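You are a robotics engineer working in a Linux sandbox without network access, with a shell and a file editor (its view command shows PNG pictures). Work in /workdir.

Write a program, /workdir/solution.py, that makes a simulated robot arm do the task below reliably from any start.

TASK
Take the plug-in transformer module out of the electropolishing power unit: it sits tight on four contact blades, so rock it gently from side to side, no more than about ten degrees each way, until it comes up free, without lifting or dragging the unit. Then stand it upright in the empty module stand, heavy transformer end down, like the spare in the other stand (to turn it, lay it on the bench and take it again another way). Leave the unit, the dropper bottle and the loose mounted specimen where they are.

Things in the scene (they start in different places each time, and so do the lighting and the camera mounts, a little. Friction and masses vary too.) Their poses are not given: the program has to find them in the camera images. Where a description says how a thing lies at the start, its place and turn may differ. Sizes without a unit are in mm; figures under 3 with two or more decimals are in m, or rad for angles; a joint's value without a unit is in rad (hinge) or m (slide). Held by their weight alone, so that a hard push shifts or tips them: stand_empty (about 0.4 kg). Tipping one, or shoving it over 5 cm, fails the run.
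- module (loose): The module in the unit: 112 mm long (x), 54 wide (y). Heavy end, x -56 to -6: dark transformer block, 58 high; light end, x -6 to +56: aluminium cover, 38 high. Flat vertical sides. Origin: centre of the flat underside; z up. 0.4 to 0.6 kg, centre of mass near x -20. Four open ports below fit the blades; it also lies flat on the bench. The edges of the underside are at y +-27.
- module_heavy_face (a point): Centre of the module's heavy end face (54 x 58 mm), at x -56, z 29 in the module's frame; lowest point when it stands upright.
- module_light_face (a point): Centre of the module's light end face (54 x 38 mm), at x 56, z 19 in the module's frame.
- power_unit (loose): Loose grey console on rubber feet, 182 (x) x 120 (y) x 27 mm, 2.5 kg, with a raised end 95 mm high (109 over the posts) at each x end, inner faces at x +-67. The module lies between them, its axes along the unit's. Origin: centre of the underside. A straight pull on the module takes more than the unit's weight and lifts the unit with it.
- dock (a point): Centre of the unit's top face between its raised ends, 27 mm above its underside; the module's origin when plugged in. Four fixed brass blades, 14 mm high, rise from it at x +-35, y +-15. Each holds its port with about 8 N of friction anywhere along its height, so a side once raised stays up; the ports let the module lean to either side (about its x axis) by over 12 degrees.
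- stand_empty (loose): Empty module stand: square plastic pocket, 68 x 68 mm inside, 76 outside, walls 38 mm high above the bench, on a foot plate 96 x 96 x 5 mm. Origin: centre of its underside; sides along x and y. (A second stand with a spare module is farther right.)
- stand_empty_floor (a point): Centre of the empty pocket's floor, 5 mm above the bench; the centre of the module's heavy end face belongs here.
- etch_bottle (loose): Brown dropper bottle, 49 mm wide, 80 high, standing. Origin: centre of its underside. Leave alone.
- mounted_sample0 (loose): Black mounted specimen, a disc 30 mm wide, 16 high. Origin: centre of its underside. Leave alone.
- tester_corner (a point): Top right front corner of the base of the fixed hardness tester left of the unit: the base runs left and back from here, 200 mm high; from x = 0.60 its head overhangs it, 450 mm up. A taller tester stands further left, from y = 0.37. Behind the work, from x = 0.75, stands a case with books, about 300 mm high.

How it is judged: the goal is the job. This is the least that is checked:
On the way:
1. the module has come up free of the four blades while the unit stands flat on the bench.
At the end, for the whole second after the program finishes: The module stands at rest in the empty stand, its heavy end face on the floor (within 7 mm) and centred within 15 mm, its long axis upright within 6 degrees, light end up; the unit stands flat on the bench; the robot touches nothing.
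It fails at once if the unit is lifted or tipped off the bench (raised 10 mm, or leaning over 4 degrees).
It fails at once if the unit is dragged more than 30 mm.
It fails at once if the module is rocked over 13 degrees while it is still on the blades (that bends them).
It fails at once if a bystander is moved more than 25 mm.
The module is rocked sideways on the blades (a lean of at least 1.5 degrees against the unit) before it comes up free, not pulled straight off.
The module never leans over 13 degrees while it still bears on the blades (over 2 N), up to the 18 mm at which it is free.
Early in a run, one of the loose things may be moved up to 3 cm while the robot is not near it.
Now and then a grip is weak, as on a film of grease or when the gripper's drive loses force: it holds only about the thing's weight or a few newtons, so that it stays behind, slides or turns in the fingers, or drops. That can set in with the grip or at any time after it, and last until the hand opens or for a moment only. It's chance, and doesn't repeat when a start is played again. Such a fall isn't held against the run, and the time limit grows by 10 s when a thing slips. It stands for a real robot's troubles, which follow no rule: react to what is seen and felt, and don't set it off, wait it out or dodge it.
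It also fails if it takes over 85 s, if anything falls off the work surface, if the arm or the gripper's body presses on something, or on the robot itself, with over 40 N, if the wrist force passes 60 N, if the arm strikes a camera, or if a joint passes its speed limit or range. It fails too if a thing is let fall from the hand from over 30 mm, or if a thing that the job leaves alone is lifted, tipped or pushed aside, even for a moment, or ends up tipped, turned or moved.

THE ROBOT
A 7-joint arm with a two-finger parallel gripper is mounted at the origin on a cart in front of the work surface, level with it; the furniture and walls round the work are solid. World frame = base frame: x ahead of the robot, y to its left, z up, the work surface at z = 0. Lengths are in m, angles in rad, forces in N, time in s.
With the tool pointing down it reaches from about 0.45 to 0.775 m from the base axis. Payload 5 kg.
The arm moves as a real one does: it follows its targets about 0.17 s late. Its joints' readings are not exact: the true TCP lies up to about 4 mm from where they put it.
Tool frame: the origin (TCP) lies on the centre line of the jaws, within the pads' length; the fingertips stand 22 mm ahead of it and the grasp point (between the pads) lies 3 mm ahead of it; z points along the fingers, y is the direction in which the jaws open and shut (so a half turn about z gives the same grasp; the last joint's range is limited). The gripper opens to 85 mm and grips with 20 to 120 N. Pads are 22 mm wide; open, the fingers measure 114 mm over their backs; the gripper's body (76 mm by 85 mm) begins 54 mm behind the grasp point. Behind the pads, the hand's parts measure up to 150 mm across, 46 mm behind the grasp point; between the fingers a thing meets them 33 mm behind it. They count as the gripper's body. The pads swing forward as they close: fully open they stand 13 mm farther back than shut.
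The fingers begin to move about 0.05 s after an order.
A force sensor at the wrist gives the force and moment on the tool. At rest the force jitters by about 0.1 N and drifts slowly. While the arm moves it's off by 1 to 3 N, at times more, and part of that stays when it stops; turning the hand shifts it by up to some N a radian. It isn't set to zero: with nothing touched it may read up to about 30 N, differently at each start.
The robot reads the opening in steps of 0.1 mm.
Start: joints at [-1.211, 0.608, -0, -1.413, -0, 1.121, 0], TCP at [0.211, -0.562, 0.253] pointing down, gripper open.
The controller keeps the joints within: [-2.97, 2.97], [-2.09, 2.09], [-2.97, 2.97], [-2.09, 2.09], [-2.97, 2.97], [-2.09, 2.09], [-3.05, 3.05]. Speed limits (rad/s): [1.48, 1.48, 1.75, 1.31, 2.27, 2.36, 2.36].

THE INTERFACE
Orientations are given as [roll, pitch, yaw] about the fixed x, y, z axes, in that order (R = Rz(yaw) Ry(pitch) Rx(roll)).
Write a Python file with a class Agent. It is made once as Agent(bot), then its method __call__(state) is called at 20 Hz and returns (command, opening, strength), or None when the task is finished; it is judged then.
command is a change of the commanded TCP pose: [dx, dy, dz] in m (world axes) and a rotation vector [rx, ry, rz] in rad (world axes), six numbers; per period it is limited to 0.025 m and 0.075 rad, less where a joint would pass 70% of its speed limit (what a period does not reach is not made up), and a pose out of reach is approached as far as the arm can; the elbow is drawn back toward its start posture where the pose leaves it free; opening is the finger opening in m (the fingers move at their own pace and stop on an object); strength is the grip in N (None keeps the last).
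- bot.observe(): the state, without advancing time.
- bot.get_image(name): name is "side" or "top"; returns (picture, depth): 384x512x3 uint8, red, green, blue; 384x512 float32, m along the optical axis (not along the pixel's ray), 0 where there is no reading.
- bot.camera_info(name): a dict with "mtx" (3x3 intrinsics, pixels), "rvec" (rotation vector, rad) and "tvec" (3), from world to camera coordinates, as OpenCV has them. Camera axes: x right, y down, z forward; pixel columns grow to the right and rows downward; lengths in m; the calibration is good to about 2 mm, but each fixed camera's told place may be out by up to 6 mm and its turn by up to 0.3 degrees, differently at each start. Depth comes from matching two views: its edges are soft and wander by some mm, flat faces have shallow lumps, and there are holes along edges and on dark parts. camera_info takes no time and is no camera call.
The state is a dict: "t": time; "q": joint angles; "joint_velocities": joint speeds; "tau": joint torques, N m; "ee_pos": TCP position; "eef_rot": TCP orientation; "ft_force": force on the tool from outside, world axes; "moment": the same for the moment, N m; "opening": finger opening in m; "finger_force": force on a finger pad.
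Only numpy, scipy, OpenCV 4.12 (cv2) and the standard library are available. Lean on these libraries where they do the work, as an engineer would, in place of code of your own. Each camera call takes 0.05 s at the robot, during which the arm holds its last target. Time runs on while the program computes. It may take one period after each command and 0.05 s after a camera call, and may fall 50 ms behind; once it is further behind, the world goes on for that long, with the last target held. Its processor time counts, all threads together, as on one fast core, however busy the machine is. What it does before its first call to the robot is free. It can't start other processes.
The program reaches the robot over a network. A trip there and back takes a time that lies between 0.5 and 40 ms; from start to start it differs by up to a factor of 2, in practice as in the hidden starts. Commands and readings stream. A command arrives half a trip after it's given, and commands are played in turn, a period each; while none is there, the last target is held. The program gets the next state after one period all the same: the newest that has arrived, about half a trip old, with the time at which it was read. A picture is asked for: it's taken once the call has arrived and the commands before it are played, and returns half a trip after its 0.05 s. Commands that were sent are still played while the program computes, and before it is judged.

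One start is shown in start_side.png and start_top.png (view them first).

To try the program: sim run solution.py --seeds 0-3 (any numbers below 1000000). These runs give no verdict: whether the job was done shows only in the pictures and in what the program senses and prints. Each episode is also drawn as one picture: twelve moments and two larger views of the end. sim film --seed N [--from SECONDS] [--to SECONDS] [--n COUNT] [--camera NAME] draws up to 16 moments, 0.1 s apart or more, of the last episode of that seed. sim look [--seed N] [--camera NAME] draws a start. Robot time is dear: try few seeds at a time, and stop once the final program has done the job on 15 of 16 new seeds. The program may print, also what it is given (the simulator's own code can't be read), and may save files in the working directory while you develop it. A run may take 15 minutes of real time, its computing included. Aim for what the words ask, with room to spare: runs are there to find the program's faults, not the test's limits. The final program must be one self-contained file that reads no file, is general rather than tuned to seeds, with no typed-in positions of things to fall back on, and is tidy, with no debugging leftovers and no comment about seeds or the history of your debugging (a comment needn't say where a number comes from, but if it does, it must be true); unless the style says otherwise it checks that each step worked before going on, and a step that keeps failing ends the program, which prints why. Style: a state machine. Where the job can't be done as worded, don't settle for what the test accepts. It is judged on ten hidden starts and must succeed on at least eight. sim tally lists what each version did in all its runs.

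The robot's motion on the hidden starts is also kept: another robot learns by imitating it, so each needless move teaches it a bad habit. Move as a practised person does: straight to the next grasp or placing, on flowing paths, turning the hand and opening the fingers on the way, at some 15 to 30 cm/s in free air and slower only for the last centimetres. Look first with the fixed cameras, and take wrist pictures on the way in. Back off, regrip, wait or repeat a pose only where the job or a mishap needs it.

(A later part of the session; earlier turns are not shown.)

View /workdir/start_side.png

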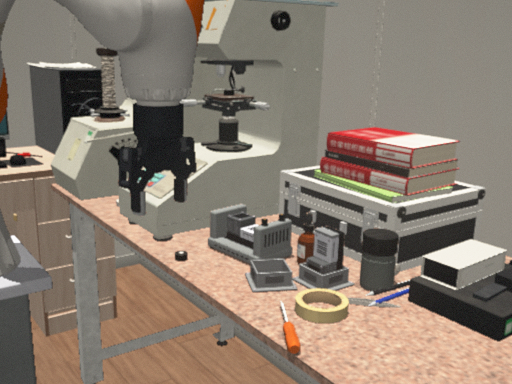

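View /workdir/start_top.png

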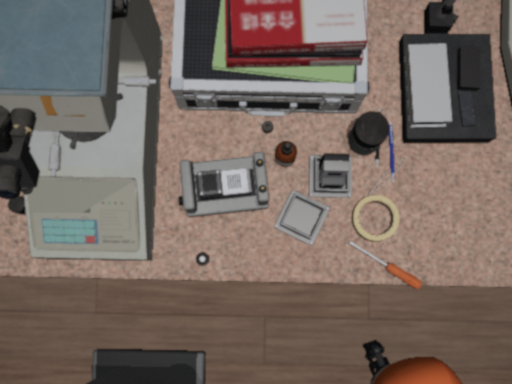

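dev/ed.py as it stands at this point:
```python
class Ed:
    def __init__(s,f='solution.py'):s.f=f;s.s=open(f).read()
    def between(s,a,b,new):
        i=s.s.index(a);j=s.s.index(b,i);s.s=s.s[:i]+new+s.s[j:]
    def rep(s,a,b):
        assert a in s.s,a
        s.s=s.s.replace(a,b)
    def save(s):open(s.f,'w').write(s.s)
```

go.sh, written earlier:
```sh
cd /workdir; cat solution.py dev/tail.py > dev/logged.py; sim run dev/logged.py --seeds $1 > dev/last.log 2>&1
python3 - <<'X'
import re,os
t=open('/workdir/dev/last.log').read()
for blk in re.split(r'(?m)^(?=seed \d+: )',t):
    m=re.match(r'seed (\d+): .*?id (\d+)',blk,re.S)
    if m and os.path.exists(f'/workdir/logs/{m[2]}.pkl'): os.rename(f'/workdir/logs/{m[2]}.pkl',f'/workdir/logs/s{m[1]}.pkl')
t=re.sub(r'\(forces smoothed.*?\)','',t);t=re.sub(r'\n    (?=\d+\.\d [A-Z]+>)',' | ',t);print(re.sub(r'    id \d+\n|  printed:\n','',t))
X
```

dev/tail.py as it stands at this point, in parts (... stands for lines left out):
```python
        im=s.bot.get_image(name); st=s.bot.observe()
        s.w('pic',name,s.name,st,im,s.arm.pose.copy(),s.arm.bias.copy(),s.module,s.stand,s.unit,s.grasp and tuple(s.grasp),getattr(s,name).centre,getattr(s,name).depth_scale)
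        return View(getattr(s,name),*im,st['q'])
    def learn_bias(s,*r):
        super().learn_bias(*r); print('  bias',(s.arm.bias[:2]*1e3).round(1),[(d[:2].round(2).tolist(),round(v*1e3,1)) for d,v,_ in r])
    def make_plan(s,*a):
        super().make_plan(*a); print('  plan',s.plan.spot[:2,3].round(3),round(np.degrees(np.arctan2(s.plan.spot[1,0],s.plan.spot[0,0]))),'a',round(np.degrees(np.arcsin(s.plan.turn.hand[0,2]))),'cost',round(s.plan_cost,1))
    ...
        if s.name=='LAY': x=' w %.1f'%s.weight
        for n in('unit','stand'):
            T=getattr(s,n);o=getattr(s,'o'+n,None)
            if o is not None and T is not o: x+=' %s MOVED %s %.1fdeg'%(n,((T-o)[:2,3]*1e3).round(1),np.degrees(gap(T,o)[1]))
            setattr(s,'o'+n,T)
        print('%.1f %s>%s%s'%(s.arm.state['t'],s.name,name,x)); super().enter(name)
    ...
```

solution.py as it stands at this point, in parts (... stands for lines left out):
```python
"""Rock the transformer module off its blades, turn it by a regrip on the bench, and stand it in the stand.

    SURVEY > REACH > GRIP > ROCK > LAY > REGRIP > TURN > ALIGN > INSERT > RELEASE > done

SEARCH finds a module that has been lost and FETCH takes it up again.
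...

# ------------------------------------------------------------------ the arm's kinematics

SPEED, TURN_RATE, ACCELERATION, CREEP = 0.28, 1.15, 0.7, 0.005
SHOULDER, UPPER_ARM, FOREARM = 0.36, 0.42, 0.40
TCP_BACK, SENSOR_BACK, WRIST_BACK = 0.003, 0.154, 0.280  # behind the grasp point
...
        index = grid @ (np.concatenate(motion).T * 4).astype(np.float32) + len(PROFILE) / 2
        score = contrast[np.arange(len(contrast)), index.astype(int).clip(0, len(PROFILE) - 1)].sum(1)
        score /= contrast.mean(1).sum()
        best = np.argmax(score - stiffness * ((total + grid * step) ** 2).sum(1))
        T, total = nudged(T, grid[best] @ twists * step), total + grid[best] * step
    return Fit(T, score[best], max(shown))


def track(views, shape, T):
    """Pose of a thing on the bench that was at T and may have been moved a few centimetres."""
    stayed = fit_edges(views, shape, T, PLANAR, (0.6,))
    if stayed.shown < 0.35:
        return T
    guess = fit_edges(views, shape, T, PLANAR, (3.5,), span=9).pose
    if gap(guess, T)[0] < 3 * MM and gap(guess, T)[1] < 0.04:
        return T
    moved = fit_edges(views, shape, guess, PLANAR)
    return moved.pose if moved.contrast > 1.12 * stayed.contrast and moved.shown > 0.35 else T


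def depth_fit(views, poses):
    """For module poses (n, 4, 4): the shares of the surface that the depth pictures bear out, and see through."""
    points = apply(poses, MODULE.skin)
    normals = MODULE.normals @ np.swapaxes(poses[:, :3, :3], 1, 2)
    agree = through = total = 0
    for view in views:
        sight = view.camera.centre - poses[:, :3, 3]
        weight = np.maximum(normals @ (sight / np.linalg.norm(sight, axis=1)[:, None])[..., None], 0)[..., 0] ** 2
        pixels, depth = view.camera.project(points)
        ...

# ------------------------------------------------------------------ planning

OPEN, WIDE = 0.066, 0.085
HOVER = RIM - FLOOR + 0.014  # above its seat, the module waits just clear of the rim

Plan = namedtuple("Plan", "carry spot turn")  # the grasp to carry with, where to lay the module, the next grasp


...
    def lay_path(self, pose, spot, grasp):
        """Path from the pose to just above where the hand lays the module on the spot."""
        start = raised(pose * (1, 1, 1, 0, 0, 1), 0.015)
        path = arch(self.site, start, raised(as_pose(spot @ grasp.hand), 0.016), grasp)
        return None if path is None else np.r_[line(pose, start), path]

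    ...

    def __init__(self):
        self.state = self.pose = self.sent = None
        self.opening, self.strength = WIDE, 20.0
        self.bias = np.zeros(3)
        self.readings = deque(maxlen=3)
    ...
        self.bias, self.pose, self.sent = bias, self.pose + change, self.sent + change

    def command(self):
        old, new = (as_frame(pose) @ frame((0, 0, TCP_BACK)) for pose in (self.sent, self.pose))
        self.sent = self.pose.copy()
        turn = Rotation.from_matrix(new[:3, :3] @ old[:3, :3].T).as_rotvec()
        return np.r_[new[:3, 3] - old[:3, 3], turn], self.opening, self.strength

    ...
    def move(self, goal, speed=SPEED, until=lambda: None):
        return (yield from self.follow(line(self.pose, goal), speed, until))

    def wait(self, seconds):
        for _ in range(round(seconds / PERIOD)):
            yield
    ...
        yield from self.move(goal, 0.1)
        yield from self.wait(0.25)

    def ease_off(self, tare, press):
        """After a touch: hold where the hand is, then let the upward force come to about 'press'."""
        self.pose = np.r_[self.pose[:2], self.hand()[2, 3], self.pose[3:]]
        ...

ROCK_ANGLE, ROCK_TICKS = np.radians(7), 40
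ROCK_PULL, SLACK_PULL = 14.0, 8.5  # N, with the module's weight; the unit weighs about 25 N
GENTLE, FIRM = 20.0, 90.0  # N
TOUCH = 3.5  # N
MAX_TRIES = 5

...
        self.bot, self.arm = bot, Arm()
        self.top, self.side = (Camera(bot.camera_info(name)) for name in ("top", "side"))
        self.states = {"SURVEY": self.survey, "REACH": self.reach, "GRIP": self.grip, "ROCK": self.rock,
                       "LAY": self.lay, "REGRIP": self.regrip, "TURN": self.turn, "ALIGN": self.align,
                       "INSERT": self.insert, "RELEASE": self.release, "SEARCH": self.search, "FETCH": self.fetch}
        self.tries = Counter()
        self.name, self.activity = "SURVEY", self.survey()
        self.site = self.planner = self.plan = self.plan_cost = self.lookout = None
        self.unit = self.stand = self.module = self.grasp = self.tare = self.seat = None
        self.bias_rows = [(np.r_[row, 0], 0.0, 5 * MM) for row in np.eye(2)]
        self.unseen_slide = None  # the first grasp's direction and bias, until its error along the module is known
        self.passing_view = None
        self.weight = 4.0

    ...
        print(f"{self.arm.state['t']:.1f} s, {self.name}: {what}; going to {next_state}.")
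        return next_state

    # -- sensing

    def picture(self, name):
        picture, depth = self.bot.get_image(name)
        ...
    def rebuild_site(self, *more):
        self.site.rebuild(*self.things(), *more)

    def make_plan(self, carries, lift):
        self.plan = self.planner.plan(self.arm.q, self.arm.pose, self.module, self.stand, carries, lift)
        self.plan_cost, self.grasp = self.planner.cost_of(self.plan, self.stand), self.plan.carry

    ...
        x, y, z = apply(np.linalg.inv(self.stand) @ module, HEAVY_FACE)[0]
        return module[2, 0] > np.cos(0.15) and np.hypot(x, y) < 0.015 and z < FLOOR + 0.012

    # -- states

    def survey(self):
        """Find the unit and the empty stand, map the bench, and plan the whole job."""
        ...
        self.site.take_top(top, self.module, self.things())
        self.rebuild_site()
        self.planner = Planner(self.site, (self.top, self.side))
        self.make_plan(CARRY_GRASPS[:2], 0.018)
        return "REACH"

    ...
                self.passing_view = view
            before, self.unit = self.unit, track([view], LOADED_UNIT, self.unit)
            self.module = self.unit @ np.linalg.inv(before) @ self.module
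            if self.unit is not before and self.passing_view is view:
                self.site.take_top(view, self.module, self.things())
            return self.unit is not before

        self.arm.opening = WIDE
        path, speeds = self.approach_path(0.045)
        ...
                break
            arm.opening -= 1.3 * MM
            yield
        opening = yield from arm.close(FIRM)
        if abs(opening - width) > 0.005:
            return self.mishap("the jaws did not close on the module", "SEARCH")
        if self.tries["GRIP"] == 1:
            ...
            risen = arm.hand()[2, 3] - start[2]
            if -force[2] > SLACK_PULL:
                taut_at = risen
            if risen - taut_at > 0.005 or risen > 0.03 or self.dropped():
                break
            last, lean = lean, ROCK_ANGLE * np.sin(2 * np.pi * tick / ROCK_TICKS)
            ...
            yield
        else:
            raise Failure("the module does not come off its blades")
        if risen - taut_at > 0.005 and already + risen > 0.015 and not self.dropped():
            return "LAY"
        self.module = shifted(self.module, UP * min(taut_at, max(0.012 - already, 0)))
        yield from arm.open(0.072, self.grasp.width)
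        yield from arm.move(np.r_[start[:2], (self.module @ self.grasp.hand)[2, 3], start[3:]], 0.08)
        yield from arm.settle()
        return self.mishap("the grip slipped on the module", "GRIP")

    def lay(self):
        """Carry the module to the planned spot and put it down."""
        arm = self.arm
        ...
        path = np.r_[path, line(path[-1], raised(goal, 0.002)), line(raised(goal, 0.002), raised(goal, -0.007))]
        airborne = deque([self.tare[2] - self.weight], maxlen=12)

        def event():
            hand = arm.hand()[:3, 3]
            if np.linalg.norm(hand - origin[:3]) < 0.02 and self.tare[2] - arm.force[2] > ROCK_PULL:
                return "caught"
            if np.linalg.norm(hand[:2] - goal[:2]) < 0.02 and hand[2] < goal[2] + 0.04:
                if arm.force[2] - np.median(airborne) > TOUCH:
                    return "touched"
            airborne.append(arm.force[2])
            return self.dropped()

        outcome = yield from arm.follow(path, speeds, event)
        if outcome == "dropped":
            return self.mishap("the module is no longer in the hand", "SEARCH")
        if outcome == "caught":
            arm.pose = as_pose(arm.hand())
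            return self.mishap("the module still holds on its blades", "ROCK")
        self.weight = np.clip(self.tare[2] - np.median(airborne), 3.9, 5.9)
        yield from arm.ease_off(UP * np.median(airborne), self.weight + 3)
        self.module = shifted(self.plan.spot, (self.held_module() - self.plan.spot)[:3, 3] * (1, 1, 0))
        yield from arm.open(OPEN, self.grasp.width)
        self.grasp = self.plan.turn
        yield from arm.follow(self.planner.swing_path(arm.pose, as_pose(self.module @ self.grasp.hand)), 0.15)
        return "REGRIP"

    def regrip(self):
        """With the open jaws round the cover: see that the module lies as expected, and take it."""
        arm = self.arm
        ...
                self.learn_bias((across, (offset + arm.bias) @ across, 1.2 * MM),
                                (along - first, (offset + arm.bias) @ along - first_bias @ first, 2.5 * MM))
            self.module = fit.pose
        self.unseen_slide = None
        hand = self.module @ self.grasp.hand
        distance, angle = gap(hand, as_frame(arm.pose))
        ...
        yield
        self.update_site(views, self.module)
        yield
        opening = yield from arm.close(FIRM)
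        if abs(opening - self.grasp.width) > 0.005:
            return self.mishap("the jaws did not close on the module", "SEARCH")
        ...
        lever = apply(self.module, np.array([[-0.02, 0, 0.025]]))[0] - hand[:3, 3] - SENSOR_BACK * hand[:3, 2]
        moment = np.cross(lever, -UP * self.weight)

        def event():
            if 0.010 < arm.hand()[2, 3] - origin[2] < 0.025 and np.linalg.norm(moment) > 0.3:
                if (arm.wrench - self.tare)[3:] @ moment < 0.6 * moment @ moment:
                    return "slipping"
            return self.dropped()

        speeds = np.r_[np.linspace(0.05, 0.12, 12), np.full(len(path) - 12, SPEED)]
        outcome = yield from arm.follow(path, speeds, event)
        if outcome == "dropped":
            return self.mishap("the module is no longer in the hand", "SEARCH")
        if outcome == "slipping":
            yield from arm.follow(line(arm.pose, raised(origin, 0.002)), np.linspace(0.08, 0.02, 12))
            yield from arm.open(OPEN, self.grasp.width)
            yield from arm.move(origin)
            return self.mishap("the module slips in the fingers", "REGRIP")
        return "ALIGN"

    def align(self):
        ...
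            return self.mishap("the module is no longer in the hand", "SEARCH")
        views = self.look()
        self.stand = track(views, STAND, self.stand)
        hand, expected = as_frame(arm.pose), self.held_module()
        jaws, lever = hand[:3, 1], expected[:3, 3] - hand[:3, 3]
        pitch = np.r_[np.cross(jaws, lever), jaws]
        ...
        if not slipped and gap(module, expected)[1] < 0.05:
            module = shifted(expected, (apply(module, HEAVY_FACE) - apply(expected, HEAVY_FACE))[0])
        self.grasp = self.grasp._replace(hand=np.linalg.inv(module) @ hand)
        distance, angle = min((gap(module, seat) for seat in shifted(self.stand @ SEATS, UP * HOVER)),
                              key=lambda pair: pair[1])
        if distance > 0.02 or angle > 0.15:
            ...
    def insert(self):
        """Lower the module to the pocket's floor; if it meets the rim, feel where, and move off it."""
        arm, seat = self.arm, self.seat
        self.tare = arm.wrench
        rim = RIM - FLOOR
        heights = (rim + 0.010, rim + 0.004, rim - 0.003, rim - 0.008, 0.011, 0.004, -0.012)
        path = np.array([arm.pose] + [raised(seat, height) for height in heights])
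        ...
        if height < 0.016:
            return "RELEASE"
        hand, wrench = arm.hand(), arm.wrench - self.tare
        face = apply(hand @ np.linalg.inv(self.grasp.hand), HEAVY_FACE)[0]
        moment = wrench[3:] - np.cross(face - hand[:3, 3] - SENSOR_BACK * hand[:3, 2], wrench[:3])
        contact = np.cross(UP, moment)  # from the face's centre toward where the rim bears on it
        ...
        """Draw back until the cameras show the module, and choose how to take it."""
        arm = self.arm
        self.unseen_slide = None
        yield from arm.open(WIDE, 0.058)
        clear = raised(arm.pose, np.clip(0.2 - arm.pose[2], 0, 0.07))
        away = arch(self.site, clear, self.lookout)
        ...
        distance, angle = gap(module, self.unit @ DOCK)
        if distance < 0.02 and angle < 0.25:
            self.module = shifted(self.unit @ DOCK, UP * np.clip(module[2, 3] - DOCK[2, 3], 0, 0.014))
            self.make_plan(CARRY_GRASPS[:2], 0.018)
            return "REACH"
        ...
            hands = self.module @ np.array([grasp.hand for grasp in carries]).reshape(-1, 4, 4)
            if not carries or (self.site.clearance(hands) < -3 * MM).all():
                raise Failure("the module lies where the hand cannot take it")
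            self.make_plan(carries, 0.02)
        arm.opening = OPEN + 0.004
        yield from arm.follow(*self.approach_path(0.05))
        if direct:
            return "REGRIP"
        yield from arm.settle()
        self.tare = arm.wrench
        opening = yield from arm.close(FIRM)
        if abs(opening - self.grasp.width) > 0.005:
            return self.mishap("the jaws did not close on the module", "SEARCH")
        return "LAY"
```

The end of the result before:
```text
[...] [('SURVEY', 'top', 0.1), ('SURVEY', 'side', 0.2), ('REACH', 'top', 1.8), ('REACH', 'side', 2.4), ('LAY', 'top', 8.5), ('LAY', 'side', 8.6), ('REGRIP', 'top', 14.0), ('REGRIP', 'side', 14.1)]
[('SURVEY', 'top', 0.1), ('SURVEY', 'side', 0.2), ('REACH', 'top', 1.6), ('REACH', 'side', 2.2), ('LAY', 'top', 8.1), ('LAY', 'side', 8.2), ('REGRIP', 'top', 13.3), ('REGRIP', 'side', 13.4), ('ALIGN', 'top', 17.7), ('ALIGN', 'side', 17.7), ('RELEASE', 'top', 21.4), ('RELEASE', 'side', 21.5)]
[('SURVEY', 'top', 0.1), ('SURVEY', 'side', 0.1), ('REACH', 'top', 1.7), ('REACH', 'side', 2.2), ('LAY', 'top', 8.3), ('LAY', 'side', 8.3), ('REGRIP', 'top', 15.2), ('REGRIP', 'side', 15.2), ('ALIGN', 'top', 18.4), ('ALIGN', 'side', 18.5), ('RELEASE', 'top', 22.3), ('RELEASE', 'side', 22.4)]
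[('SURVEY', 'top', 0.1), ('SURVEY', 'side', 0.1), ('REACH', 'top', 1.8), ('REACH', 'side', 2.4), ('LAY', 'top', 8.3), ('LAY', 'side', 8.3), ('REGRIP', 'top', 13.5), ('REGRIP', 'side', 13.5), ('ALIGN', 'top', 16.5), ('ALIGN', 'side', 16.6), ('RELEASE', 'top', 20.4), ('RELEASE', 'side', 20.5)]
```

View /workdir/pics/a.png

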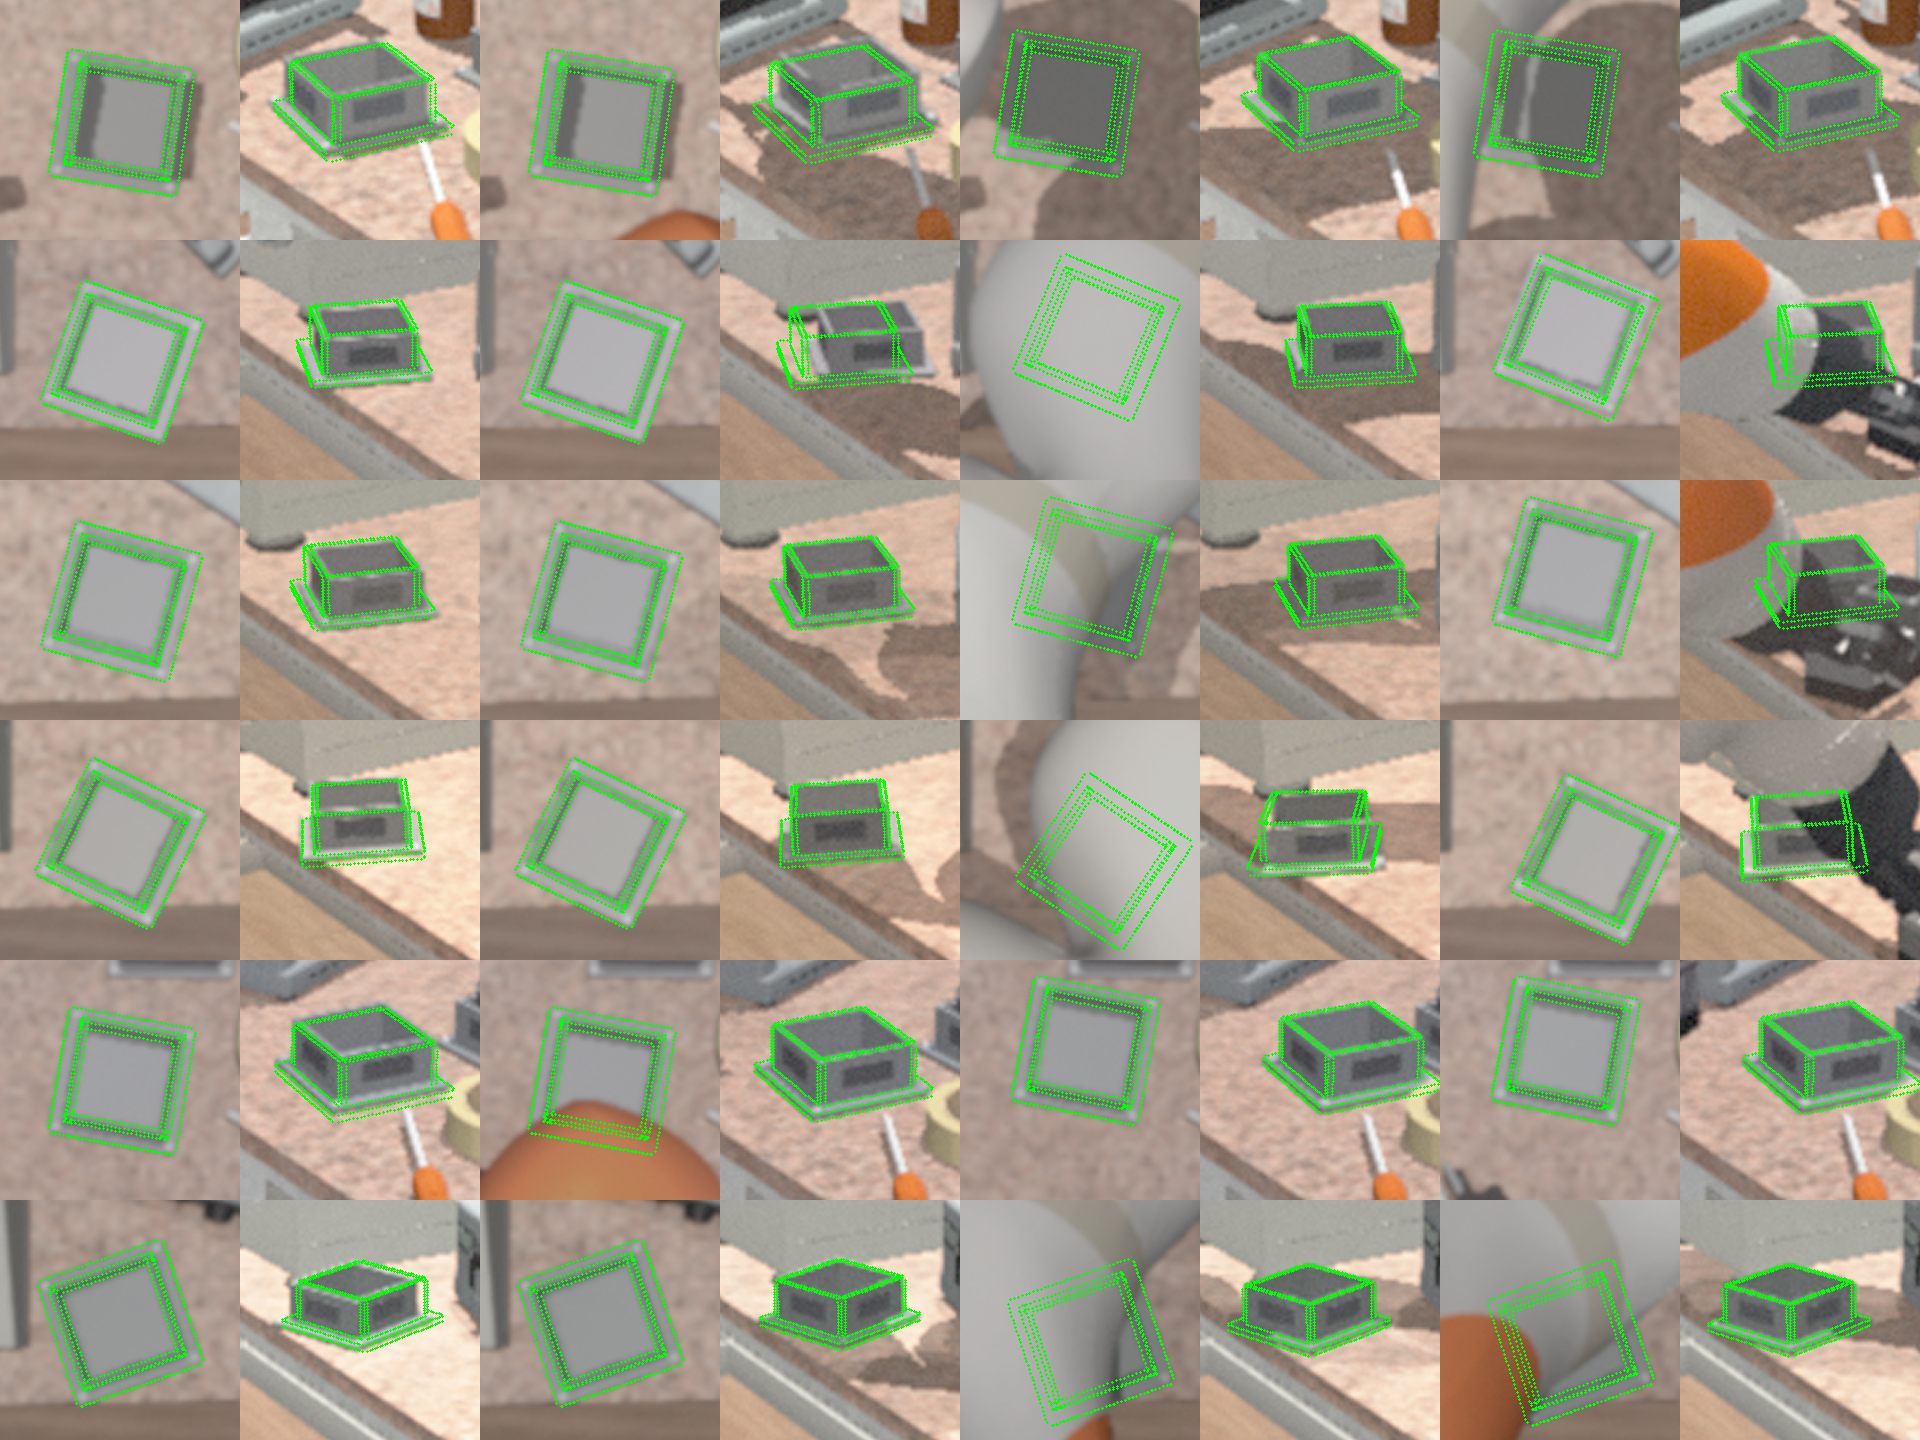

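```bash
cd /workdir; python3 - <<'E'
import sys;sys.path.insert(0,'dev')
from ed import Ed
e=Ed()
e.rep("0.28, 1.15, 0.7","0.28, 1.3, 0.7")
e.rep("best = np.argmax(score - stiffness * ((total + grid * step) ** 2).sum(1))","best = np.argmax(score - (np.multiply(stiffness, (total + grid * step) ** 2)).sum(1))")
e.between("def track(","def depth_fit",'''def track(views, shape, T):
    """Pose of a thing on the bench that was at T and may have been moved a few centimetres."""
    stayed = [fit_edges([view], shape, T, PLANAR, (0.6,)) for view in views]
    from_above = views[0].camera.R[2, 2] < -0.8 and stayed[0].shown > 0.7
    if from_above:
        views, stayed = views[:1], stayed[0]
    else:
        stayed = fit_edges(views, shape, T, PLANAR, (0.6,))
    if stayed.shown < 0.5:
        return T
    stiffness = (0, 0, 0.001 if from_above else 0.006)  # a slanting view tells little of the turn
    moved = fit_edges(views, shape, T, PLANAR, (3.2,), span=10, stiffness=stiffness)
    moved = fit_edges(views, shape, moved.pose, PLANAR, (1.5, 0.5), stiffness=stiffness)
    if moved.shown > 0.5 and moved.contrast > 1.12 * stayed.contrast:
        return moved.pose
    return stayed.pose if from_above else T


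''')
e.rep("""    stayed = [fit_edges([view], shape, T, PLANAR, (0.6,)) for view in views]
    from_above = views[0].camera.R[2, 2] < -0.8 and stayed[0].shown > 0.7
    if from_above:
        views, stayed = views[:1], stayed[0]
    else:
""","""    stayed = fit_edges(views[:1], shape, T, PLANAR, (0.6,))
    from_above = views[0].camera.R[2, 2] < -0.8 and stayed.shown > 0.7
    if from_above:
        views = views[:1]
    elif len(views) > 1:
""")
e.rep("""            if self.unit is not before and self.passing_view is view:
                self.site.take_top(view, self.module, self.things())
            return self.unit is not before
""","""            distance, angle = gap(self.module @ self.grasp.hand, as_frame(path[-1]))
            if distance > 0.01 and self.passing_view is view:
                self.site.take_top(view, self.module, self.things())
            return distance > 0.003 or angle > 0.03
""")
e.rep("""        old, new = (as_frame(pose) @ frame((0, 0, TCP_BACK)) for pose in (self.sent, self.pose))
        self.sent = self.pose.copy()
""","""        step = self.pose - self.sent
        step /= max(1, np.linalg.norm(step[:3]) / 0.016, np.linalg.norm(step[3:]) / 0.072)
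        old, new = (as_frame(pose) @ frame((0, 0, TCP_BACK)) for pose in (self.sent, self.sent + step))
        self.sent = self.sent + step
""")
e.between("    def ease_off","    def close",'''    def halt(self):
        """Take back the motion that the arm has not yet made."""
        measured = as_pose(self.hand())
        measured[5] += 2 * np.pi * np.rint((self.pose[5] - measured[5]) / (2 * np.pi))
        self.pose = measured

    def ease_off(self, level):
        """After a touch from below: stop, and rise until the force is near 'level'. Returns the greatest wrench."""
        self.pose = np.r_[self.pose[:2], self.hand()[2, 3], self.pose[3:]]
        wrenches = []
        for tick in range(16):
            yield
            wrenches.append(self.readings[-1])
            if tick >= 2:
                if self.force[2] < level + 14:
                    break
                self.pose = raised(self.pose, 0.15 * MM)
        return max(wrenches, key=lambda wrench: wrench[2])

    def grip_is_weak(self):
        return self.state["finger_force"] < 0.5 * self.strength

''')
e.between("    def close","    def open",'''    def close(self, width):
        """Grip a thing of the given width, anew if the grip feels weak. Returns whether it is held."""
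        for _ in range(3):
            self.opening, self.strength = 0.0, FIRM
            openings = deque(maxlen=3)
            for tick in range(30):
                yield
                openings.append(self.state["opening"])
                if tick > 3 and np.ptp(openings) < 0.35 * MM:
                    break
            if abs(self.state["opening"] - width) > 0.005:
                return False
            if not self.grip_is_weak():
                return True
            yield from self.open(OPEN, width)
        return False

''')
e.rep("GENTLE, FIRM = 20.0, 90.0  # N\n","")
e.rep("OPEN, WIDE = 0.066, 0.085\n","OPEN, WIDE = 0.066, 0.085\nGENTLE, FIRM = 20.0, 90.0  # N of grip\nABOVE_SPOT = 0.03\n")
e.rep("self.opening, self.strength = WIDE, 20.0","self.opening, self.strength = WIDE, GENTLE")
e.rep("""        opening = yield from arm.close(FIRM)
        if abs(opening - width) > 0.005:""","        if not (yield from arm.close(width)):")
e.rep("""        opening = yield from arm.close(FIRM)
        if abs(opening - self.grasp.width) > 0.005:""","        if not (yield from arm.close(self.grasp.width)):")
e.rep("raised(as_pose(spot @ grasp.hand), 0.016)","raised(as_pose(spot @ grasp.hand), ABOVE_SPOT)")
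e.rep("or risen > 0.03 or self.dropped():","or risen > 0.03 or arm.grip_is_weak():")
e.rep("already + risen > 0.015 and not self.dropped():","already + risen > 0.015 and not arm.grip_is_weak():")
e.between("        self.module = shifted(self.module, UP * min(taut_at","    def lay(self)",'''        self.module = shifted(self.module, UP * min(taut_at, max(0.012 - already, 0)))
        return (yield from self.grip_anew("the grip slipped on the module"))

''')
e.rep('''    # -- states
''','''    def inspect_grasp(self, views):
        """The held module's pose as the pictures show it, and whether it has slid or turned in the fingers."""
        hand = self.arm.hand()
        expected, jaws = hand @ np.linalg.inv(self.grasp.hand), hand[:3, 1]
        pitch = np.r_[np.cross(jaws, expected[:3, 3] - hand[:3, 3]), jaws]
        slides = np.c_[np.array([np.cross(jaws, UP), UP, jaws]), np.zeros((3, 3))]
        swings = hand @ frame(rpy=lattice([0], np.arange(-1.5, 1.51, 0.15), [0])) @ np.linalg.inv(self.grasp.hand)
        poses = np.concatenate([shifted(swings, -UP * drop) for drop in (0, 0.012, 0.024)])
        best = polish(views, poses[depth_score(views, poses).argmax()], np.r_[slides[:2] * 0.005, [pitch * 0.07]], 2)
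        slipped = np.diff(depth_score(views, np.array([expected, best])))[0] > 0.15
        fit = fit_edges(views, MODULE, best if slipped else expected, np.r_[slides * MM, [pitch * 0.012]], (2.4, 0.8),
                        span=3, stiffness=0.0006 if slipped else 0.002)
        module = fit.pose if fit.shown > 0.35 and fit.contrast > 1.25 else best if slipped else expected
        if not slipped and gap(module, expected)[1] < 0.05:
            module = shifted(expected, (apply(module, HEAVY_FACE) - apply(expected, HEAVY_FACE))[0])
        return module, slipped

    def grip_anew(self, why):
        """Let go of the module in the unit, and put the open jaws back in their place on it."""
        arm = self.arm
        arm.halt()
        yield from arm.open(0.072, self.grasp.width)
        yield from arm.move(as_pose(self.module @ self.grasp.hand), 0.08)
        yield from arm.settle()
        return self.mishap(why, "GRIP")

    # -- states
''')
e.between("    def lay(self)","    def regrip",'''    def carry(self):
        """Carry the module to just above the planned spot, planning anew if the bench has changed."""
        arm = self.arm
        views, held = self.look(), self.held_module()
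        if self.passing_view is not None:
            self.stand = track([self.passing_view], STAND, self.stand)
            self.site.take_top(self.passing_view, self.module, self.things())
            self.passing_view = None
        self.update_site(views, held)
        path = self.planner.lay_path(arm.pose, self.plan.spot, self.grasp)
        if path is None or not self.planner.still_good(self.plan, self.plan_cost, arm.q, arm.pose, self.stand):
            self.make_plan(held, [self.grasp], 0)
            path = self.planner.lay_path(arm.pose, self.plan.spot, self.grasp)
        origin, from_unit = arm.pose, gap(held, self.unit @ DOCK)[0] < 0.04

        def event():
            if from_unit and np.linalg.norm(arm.hand()[:3, 3] - origin[:3]) < 0.012:
                if arm.grip_is_weak():
                    return "weak"
                if self.tare[2] - arm.force[2] > ROCK_PULL:
                    return "caught"
            return self.dropped()

        speeds = np.r_[np.linspace(0.03, 0.12, 12), np.full(len(path) - 12, SPEED)]
        outcome = yield from arm.follow(path, speeds, event)
        if outcome is None:
            return "LAY"
        if outcome == "dropped":
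            return self.lost()
        self.module = shifted(self.unit @ DOCK, UP * 0.012)
        if outcome == "weak":
            return (yield from self.grip_anew("the grip has gone weak"))
        arm.halt()
        return self.mishap("the module still holds on its blades", "ROCK")

    def lay(self):
        """Put the module down by touch, and swing the open jaws round to its cover."""
        arm, spot = self.arm, self.plan.spot
        yield
        module, slipped = self.inspect_grasp([self.picture("side")])
        sag = apply(arm.hand() @ np.linalg.inv(self.grasp.hand), MODULE_OUTLINE)[:, 2].min()
        sag -= apply(module, MODULE_OUTLINE)[:, 2].min()
        if slipped:
            self.grasp, sag = self.grasp._replace(hand=np.linalg.inv(module) @ arm.hand()), 0.005
        goal, doubt = as_pose(spot @ self.grasp.hand), sag if sag > 0.0025 else 0
        stations = [(doubt + 0.014, 0.08), (doubt + 0.006, 0.025), (doubt + 0.0025, CREEP), (-0.012, CREEP)]
        airborne = arm.wrench[2]
        outcome = yield from arm.descend(goal, stations, lambda: arm.force[2] - airborne > TOUCH or self.dropped())
        if outcome == "dropped":
            return self.lost()
        yield from arm.ease_off(airborne)
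        self.module = shifted(spot, (self.held_module() - spot)[:3, 3] * (1, 1, 0))
        self.tare = arm.wrench
        yield from arm.open(OPEN, self.grasp.width)
        self.weight = np.clip(arm.force[2] - airborne, 3.9, 5.9)
        self.grasp = self.plan.turn
        if slipped or outcome is None:
            return self.mishap("the module has moved in the fingers", "SEARCH")
        yield from arm.follow(self.planner.swing_path(arm.pose, as_pose(self.module @ self.grasp.hand)), 0.15)
        return "REGRIP"

''')
e.rep("        self.tare = arm.wrench\n        yield from arm.open(OPEN","        yield from arm.open(OPEN")
e.rep('''    def wait(self, seconds):''','''    def descend(self, goal, stations, until):
        """Go down onto the goal through (height, speed) stations, giving way sideways once it is near."""
        stations = [station for station in stations if goal[2] + station[0] < self.pose[2] - MM] or stations[-1:]
        if gap(as_frame(self.pose * (1, 1, 0, 1, 1, 1)), as_frame(goal * (1, 1, 0, 1, 1, 1)))[0] > 0.008:
            stations = [(self.pose[2] - goal[2], 0.05)] + stations
        poses = [self.pose] + [raised(goal, height) for height, _ in stations]
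        speeds = [stations[0][1]] + [speed for _, speed in stations]
        path, speeds = (np.concatenate([line(a, b, 7) for a, b in itertools.pairwise(values)]) for values in (poses, speeds))
        free, give = self.wrench[:2], np.zeros(6)
        for pose in self.schedule(path, speeds):
            self.pose = pose + give
            yield
            if reason := until():
                return reason
            push = self.force[:2] - free
            if np.linalg.norm(push) > 3.5:
                give[:2] += np.clip(push * 0.05 * MM, -0.5 * MM, 0.5 * MM)
        return None

    def wait(self, seconds):''')
e.rep("""        if gap(as_frame(self.pose * (1, 1, 0, 1, 1, 1)), as_frame(goal * (1, 1, 0, 1, 1, 1)))[0] > 0.008:
            stations = [(self.pose[2] - goal[2], 0.05)] + stations
""","")
e.rep("giving way sideways once it is near","giving way to pushes from the side")
e.rep('''            return "LAY"
        self.module = shifted(self.module''','''            return "CARRY"
        self.module = shifted(self.module''')
e.rep('''"SEARCH")
        return "LAY"
''','''"SEARCH")
        return "CARRY"
''')
e.rep('''"LAY": self.lay, "REGRIP": self.regrip, "TURN": self.turn, "ALIGN": self.align,
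                       "INSERT": self.insert, "RELEASE": self.release, "SEARCH": self.search, "FETCH": self.fetch}''','''"CARRY": self.carry, "LAY": self.lay, "REGRIP": self.regrip, "TURN": self.turn,
                       "ALIGN": self.align, "INSERT": self.insert, "RELEASE": self.release,
                       "SEARCH": self.search, "FETCH": self.fetch}''')
e.rep("ROCK > LAY","ROCK > CARRY > LAY")
e.rep('''    # -- sensing
''','''    def lost(self):
        self.arm.halt()
        return self.mishap("the module is no longer in the hand", "SEARCH")

    # -- sensing
''')
e.rep('''            return self.mishap("the module is no longer in the hand", "SEARCH")''','            return self.lost()')
e.rep("def make_plan(self, carries, lift):","def make_plan(self, module, carries, lift):")
e.rep("self.arm.pose, self.module, self.stand, carries","self.arm.pose, module, self.stand, carries")
e.rep("self.make_plan(CARRY_GRASPS","self.make_plan(self.module, CARRY_GRASPS");e.rep("self.make_plan(carries","self.make_plan(self.module, carries")
e.rep('''.item()
''','''.item()

    def still_good(self, plan, cost, q, pose, stand):
        return self.cost_of(plan, stand) < cost + 0.8 and self.works(plan, q, pose, pose, stand)
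''')
e.between("        def event():\n            if 0.010 <",'        return "ALIGN"','''        def event():
            risen = arm.hand()[2, 3] - origin[2]
            if risen < 0.022:
                carried = (arm.wrench - self.tare)[3:] @ moment / (moment @ moment)
                if arm.grip_is_weak() or (risen > 0.010 and np.linalg.norm(moment) > 0.3 and carried < 0.6):
                    return "slipping"
            return self.dropped()

        speeds = np.r_[np.linspace(0.04, 0.12, 12), np.full(len(path) - 12, SPEED)]
        outcome = yield from arm.follow(path, speeds, event)
        if outcome == "dropped":
            return self.lost()
        if outcome == "slipping":
            arm.halt()
            yield from arm.open(OPEN + 0.004, self.grasp.width)
            return self.mishap("the module slips in the fingers", "REGRIP")
''')
e.between("        hand, expected = as_frame(arm.pose), self.held_module()","        distance, angle = min(",'''        module, _ = self.inspect_grasp(views)
        self.grasp = self.grasp._replace(hand=np.linalg.inv(module) @ arm.hand())
''')
e.between("        self.tare = arm.wrench\n        rim =","        face = apply(",'''        self.tare, rim = arm.wrench, RIM - FLOOR
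        creep = CREEP * (1.2 + 2 * np.sin(seat[4]) ** 2)  # a slanting hand gives more
        stations = [(rim + 0.008, 0.04), (rim + 0.0035, creep), (rim - 0.0025, creep), (rim - 0.008, 0.06),
                    (0.010, 0.04), (0.0035, creep), (-0.015, creep)]
        outcome = yield from arm.descend(seat, stations, lambda: arm.force[2] - self.tare[2] > TOUCH or self.dropped())
        if outcome == "dropped":
            return self.lost()
        height = arm.hand()[2, 3] - seat[2]
        wrench = (yield from arm.ease_off(self.tare[2])) - self.tare
        if height < 0.018:
            return "RELEASE"
        hand = arm.hand()
''')
e.rep("yield from arm.open(WIDE, 0.058)","yield from arm.open(OPEN + 0.004, self.grasp.width)")
e.rep("""        self.unseen_slide = None
        yield from arm.open""","""        self.unseen_slide = self.passing_view = None
        yield from arm.open""")
e.save()
e=Ed('dev/tail.py')
e.rep("    def learn_bias","""    def inspect_grasp(s,v):
        m,sl=super().inspect_grasp(v);x=s.arm.hand()@np.linalg.inv(s.grasp.hand)
        print('0.0 IN>HAND',((m-x)[:3,3]*1e3).round(1),round(np.degrees(gap(m,x)[1]),1),'SLIPPED' if sl else '');return m,sl
    def learn_bias""")
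e.rep("if o is not None and T is not o:","if o is not None and gap(T,o)[0]>.002:")
e.rep(",[(d[:2].round(2).tolist(),round(v*1e3,1)) for d,v,_ in r]","");e.rep("print('  bias'","print('0.0 BI>AS'")
e.save()
E
bash dev/go.sh 8-15
```

```text
seed 8: ran (28.52 s, 0.97 s of it while the program computed)
  peaks : {'wrist_N': 16.27, 'joint_speed': 0.55}
    id 11912 | 0.0 BI>AS [-2.1  1.6]
      plan [ 0.416 -0.404] -168 a 40 cost 7.1 | 0.0 SURVEY>REACH | 3.6 REACH>GRIP unit MOVED [-3.7 -8.4] 0.0deg | 0.0 BI>AS [ 1.7 -3.9] | 4.8 GRIP>ROCK | 8.0 ROCK>CARRY
      plan [ 0.424 -0.412] -156 a 60 cost 7.7 | 11.5 CARRY>LAY stand MOVED [15.5  3.2] 0.0deg | 0.0 IN>HAND [-8.3 -1.9 -1.2] 0.4 SLIPPED
    14.5 s, LAY: the module has moved in the fingers; going to SEARCH. | 14.5 LAY>SEARCH w 5.9 | 16.8 SEARCH>FETCH | 19.6 FETCH>REGRIP | 20.3 REGRIP>TURN | 22.9 TURN>ALIGN | 0.0 IN>HAND [0.9 3.2 0.1] 0.0  | 23.2 ALIGN>INSERT shift [-0.9 -3.2 -0.1] rot [-0.  0.  0.] | 26.0 INSERT>RELEASE dz 1.3 F [-1.2  1.7 11.6] | 27.0 RELEASE>DONE
    Done: the module stands in the stand.
seed 9: ran (23.73 s, 0.68 s of it while the program computed)
  peaks : {'wrist_N': 14.6, 'joint_speed': 0.57}
    id 326954 | 0.0 BI>AS [ 4.4 -3.1]
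      plan [ 0.432 -0.372] 180 a 50 cost 9.2 | 0.0 SURVEY>REACH | 3.9 REACH>GRIP | 0.0 BI>AS [9.2 2.7] | 5.0 GRIP>ROCK
    5.8 s, ROCK: the grip slipped on the module; going to GRIP. | 5.8 ROCK>GRIP | 6.8 GRIP>ROCK | 9.6 ROCK>CARRY
      plan [ 0.672 -0.228] 156 a 22 cost 6.0 | 11.8 CARRY>LAY stand MOVED [18.7  8.4] 0.5deg | 0.0 IN>HAND [-0.2  1.8  0.9] 0.0  | 14.6 LAY>REGRIP w 5.9 | 0.0 BI>AS [8.5 3.8] | 15.4 REGRIP>TURN | 18.7 TURN>ALIGN | 0.0 IN>HAND [ 3.4  2.7 -0.1] 0.0  | 18.9 ALIGN>INSERT shift [-3.4 -2.7  0.1] rot [0. 0. 0.] | 21.3 INSERT>RELEASE dz 0.1 F [ 0.1  0.2 10. ] | 22.3 RELEASE>DONE
    Done: the module stands in the stand.
seed 10: ran (31.33 s, 0.83 s of it while the program computed)
  peaks : {'wrist_N': 15.4, 'joint_speed': 0.58}
    id 208872 | 0.0 BI>AS [ 0.9 -0.6]
      plan [ 0.424 -0.316] -156 a 40 cost 8.1 | 0.0 SURVEY>REACH | 3.5 REACH>GRIP | 0.0 BI>AS [1.2 2.8] | 4.9 GRIP>ROCK | 8.2 ROCK>CARRY | 11.8 CARRY>LAY stand MOVED [  6.9 -20.2] 0.0deg | 0.0 IN>HAND [ 3.3  5.  -3.3] 0.0 SLIPPED
    15.1 s, LAY: the module has moved in the fingers; going to SEARCH. | 15.1 LAY>SEARCH w 5.9 | 17.5 SEARCH>FETCH | 20.3 FETCH>REGRIP | 21.0 REGRIP>TURN | 24.2 TURN>ALIGN | 0.0 IN>HAND [ 1.1  2.1 -0.6] 3.3  | 24.5 ALIGN>INSERT shift [ 0.6 -1.5 -0.7] rot [-0.  -3.3 -0. ]
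    26.6 s, INSERT: the module met the rim; going to INSERT. | 26.6 INSERT>INSERT dz 40.6 F [0.  0.2 0.5] | 28.9 INSERT>RELEASE dz 3.1 F [-1.5  0.8 11.3] | 29.9 RELEASE>DONE
    Done: the module stands in the stand.
seed 11: ran (23.38 s, 0.5 s of it while the program computed)
  peaks : {'wrist_N': 31.49, 'joint_speed': 0.6}
    id 489543 | 0.0 BI>AS [-2.   1.4]
      plan [ 0.592 -0.204] -24 a 22 cost 7.6 | 0.0 SURVEY>REACH | 3.2 REACH>GRIP | 0.0 BI>AS [-4.9  2.3] | 4.6 GRIP>ROCK | 7.9 ROCK>CARRY | 10.5 CARRY>LAY stand MOVED [-11.3 -22.6] 1.0deg | 0.0 IN>HAND [-1.4  0.6 -2.7] 0.0  | 13.9 LAY>REGRIP w 5.9 | 14.6 REGRIP>TURN | 18.4 TURN>ALIGN | 0.0 IN>HAND [-2.3 -1.7 -1.6] 0.0  | 18.7 ALIGN>INSERT shift [2.3 1.7 1.6] rot [ 0. -0. -0.] | 21.0 INSERT>RELEASE dz 1.5 F [-0.2 -0.4 12.8] | 21.9 RELEASE>DONE
    Done: the module stands in the stand.
seed 12: ran (22.5 s, 0.53 s of it while the program computed)
  peaks : {'wrist_N': 28.89, 'joint_speed': 0.58}
    id 252594 | 0.0 BI>AS [ 2.  -1.4]
      plan [ 0.432 -0.396] 180 a 30 cost 7.1 | 0.0 SURVEY>REACH | 3.4 REACH>GRIP | 0.0 BI>AS [4.1 4.6] | 4.7 GRIP>ROCK | 7.7 ROCK>CARRY
      plan [ 0.424 -0.18 ] -120 a 30 cost 10.1 | 10.4 CARRY>LAY stand MOVED [-11.2  12.1] 0.2deg | 0.0 IN>HAND [-1.6 -1.1 -3.1] 0.0  | 14.0 LAY>REGRIP w 5.9 | 0.0 BI>AS [2.6 4.9] | 14.7 REGRIP>TURN | 17.4 TURN>ALIGN | 0.0 IN>HAND [-1.1 -2.3 -0.8] 0.0  | 17.6 ALIGN>INSERT shift [1.1 2.3 0.8] rot [-0.  0.  0.] | 20.1 INSERT>RELEASE dz -0.2 F [ 0.1  1.4 10.4] | 21.0 RELEASE>DONE
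    Done: the module stands in the stand.
seed 13: ran (23.77 s, 0.39 s of it while the program computed)
  peaks : {'wrist_N': 27.56, 'joint_speed': 0.59}
    id 154472 | 0.0 BI>AS [ 2.2 -1.5]
      plan [ 0.424 -0.404] 180 a 30 cost 6.3 | 0.0 SURVEY>REACH | 3.4 REACH>GRIP | 0.0 BI>AS [6.2 1.6] | 4.7 GRIP>ROCK
    6.2 s, ROCK: the grip slipped on the module; going to GRIP. | 6.2 ROCK>GRIP | 7.2 GRIP>ROCK | 9.9 ROCK>CARRY | 12.1 CARRY>LAY stand MOVED [ -6.6 -27.1] 0.5deg | 0.0 IN>HAND [ 3.1 -0.8 -3.5] 0.0  | 14.7 LAY>REGRIP w 5.9 | 0.0 BI>AS [6.2 1.6] | 15.4 REGRIP>TURN | 18.6 TURN>ALIGN | 0.0 IN>HAND [2.4 4.4 0.7] 0.0  | 18.9 ALIGN>INSERT shift [-2.4 -4.3 -0.7] rot [0. 0. 0.] | 21.4 INSERT>RELEASE dz 1.1 F [ 0.4  0.8 10.9] | 22.3 RELEASE>DONE
    Done: the module stands in the stand.
seed 14: ran (23.13 s, 0.53 s of it while the program computed)
  peaks : {'wrist_N': 25.89, 'joint_speed': 0.57}
    id 404234 | 0.0 BI>AS [-0.9  0.6]
      plan [ 0.432 -0.516] 180 a 40 cost 7.6 | 0.0 SURVEY>REACH | 3.4 REACH>GRIP | 0.0 BI>AS [-2.1  5. ] | 4.7 GRIP>ROCK | 7.6 ROCK>CARRY | 10.1 CARRY>LAY stand MOVED [20.7 -6.4] 0.0deg | 0.0 IN>HAND [-0.7  1.6 -2.5] 0.0  | 13.6 LAY>REGRIP w 5.9 | 0.0 BI>AS [-2.1  4.9] | 14.3 REGRIP>TURN | 17.6 TURN>ALIGN | 0.0 IN>HAND [1.4 3.1 2.4] 0.0  | 17.9 ALIGN>INSERT shift [-1.4 -3.1 -2.4] rot [0. 0. 0.] | 20.6 INSERT>RELEASE dz -0.1 F [-0.  -0.8 12. ] | 21.6 RELEASE>DONE
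    Done: the module stands in the stand.
seed 15: ran (25.12 s, 0.72 s of it while the program computed)
  peaks : {'wrist_N': 22.66, 'joint_speed': 0.58}
    id 145400 | 0.0 BI>AS [-0.7  0.5]
      plan [ 0.608 -0.212] 180 a 40 cost 5.8 | 0.0 SURVEY>REACH | 3.5 REACH>GRIP | 0.0 BI>AS [0.2 3.7] | 4.9 GRIP>ROCK | 7.8 ROCK>CARRY
      plan [ 0.616 -0.212] 180 a 40 cost 5.9 | 12.1 CARRY>LAY stand MOVED [19.2 14.9] 1.1deg | 0.0 IN>HAND [ 0.9 -1.6  0.3] 0.0  | 15.1 LAY>REGRIP w 5.9 | 0.0 BI>AS [0.6 4.9] | 15.9 REGRIP>TURN | 18.7 TURN>ALIGN | 0.0 IN>HAND [-1.   8.4  7. ] 9.7 SLIPPED
    19.7 s, ALIGN: the module was not square over the pocket; going to ALIGN. | 19.7 ALIGN>ALIGN | 0.0 IN>HAND [-0.9  0.7 -0.8] 0.0  | 19.9 ALIGN>INSERT shift [ 0.9 -0.7  0.8] rot [0. 0. 0.] | 22.6 INSERT>RELEASE dz 1.1 F [-1.7  0.1 12.9] | 23.6 RELEASE>DONE
    Done: the module stands in the stand.
seed 8 drawn, picture: /workdir/pics/film_41_8.png
seed 9 drawn, picture: /workdir/pics/film_41_9.png
seed 10 drawn, picture: /workdir/pics/film_41_10.png
seed 11 drawn, picture: /workdir/pics/film_41_11.png
seed 12 drawn, picture: /workdir/pics/film_41_12.png
seed 13 drawn, picture: /workdir/pics/film_41_13.png
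seed 14 drawn, picture: /workdir/pics/film_41_14.png
seed 15 drawn, picture: /workdir/pics/film_41_15.png
8 run
```

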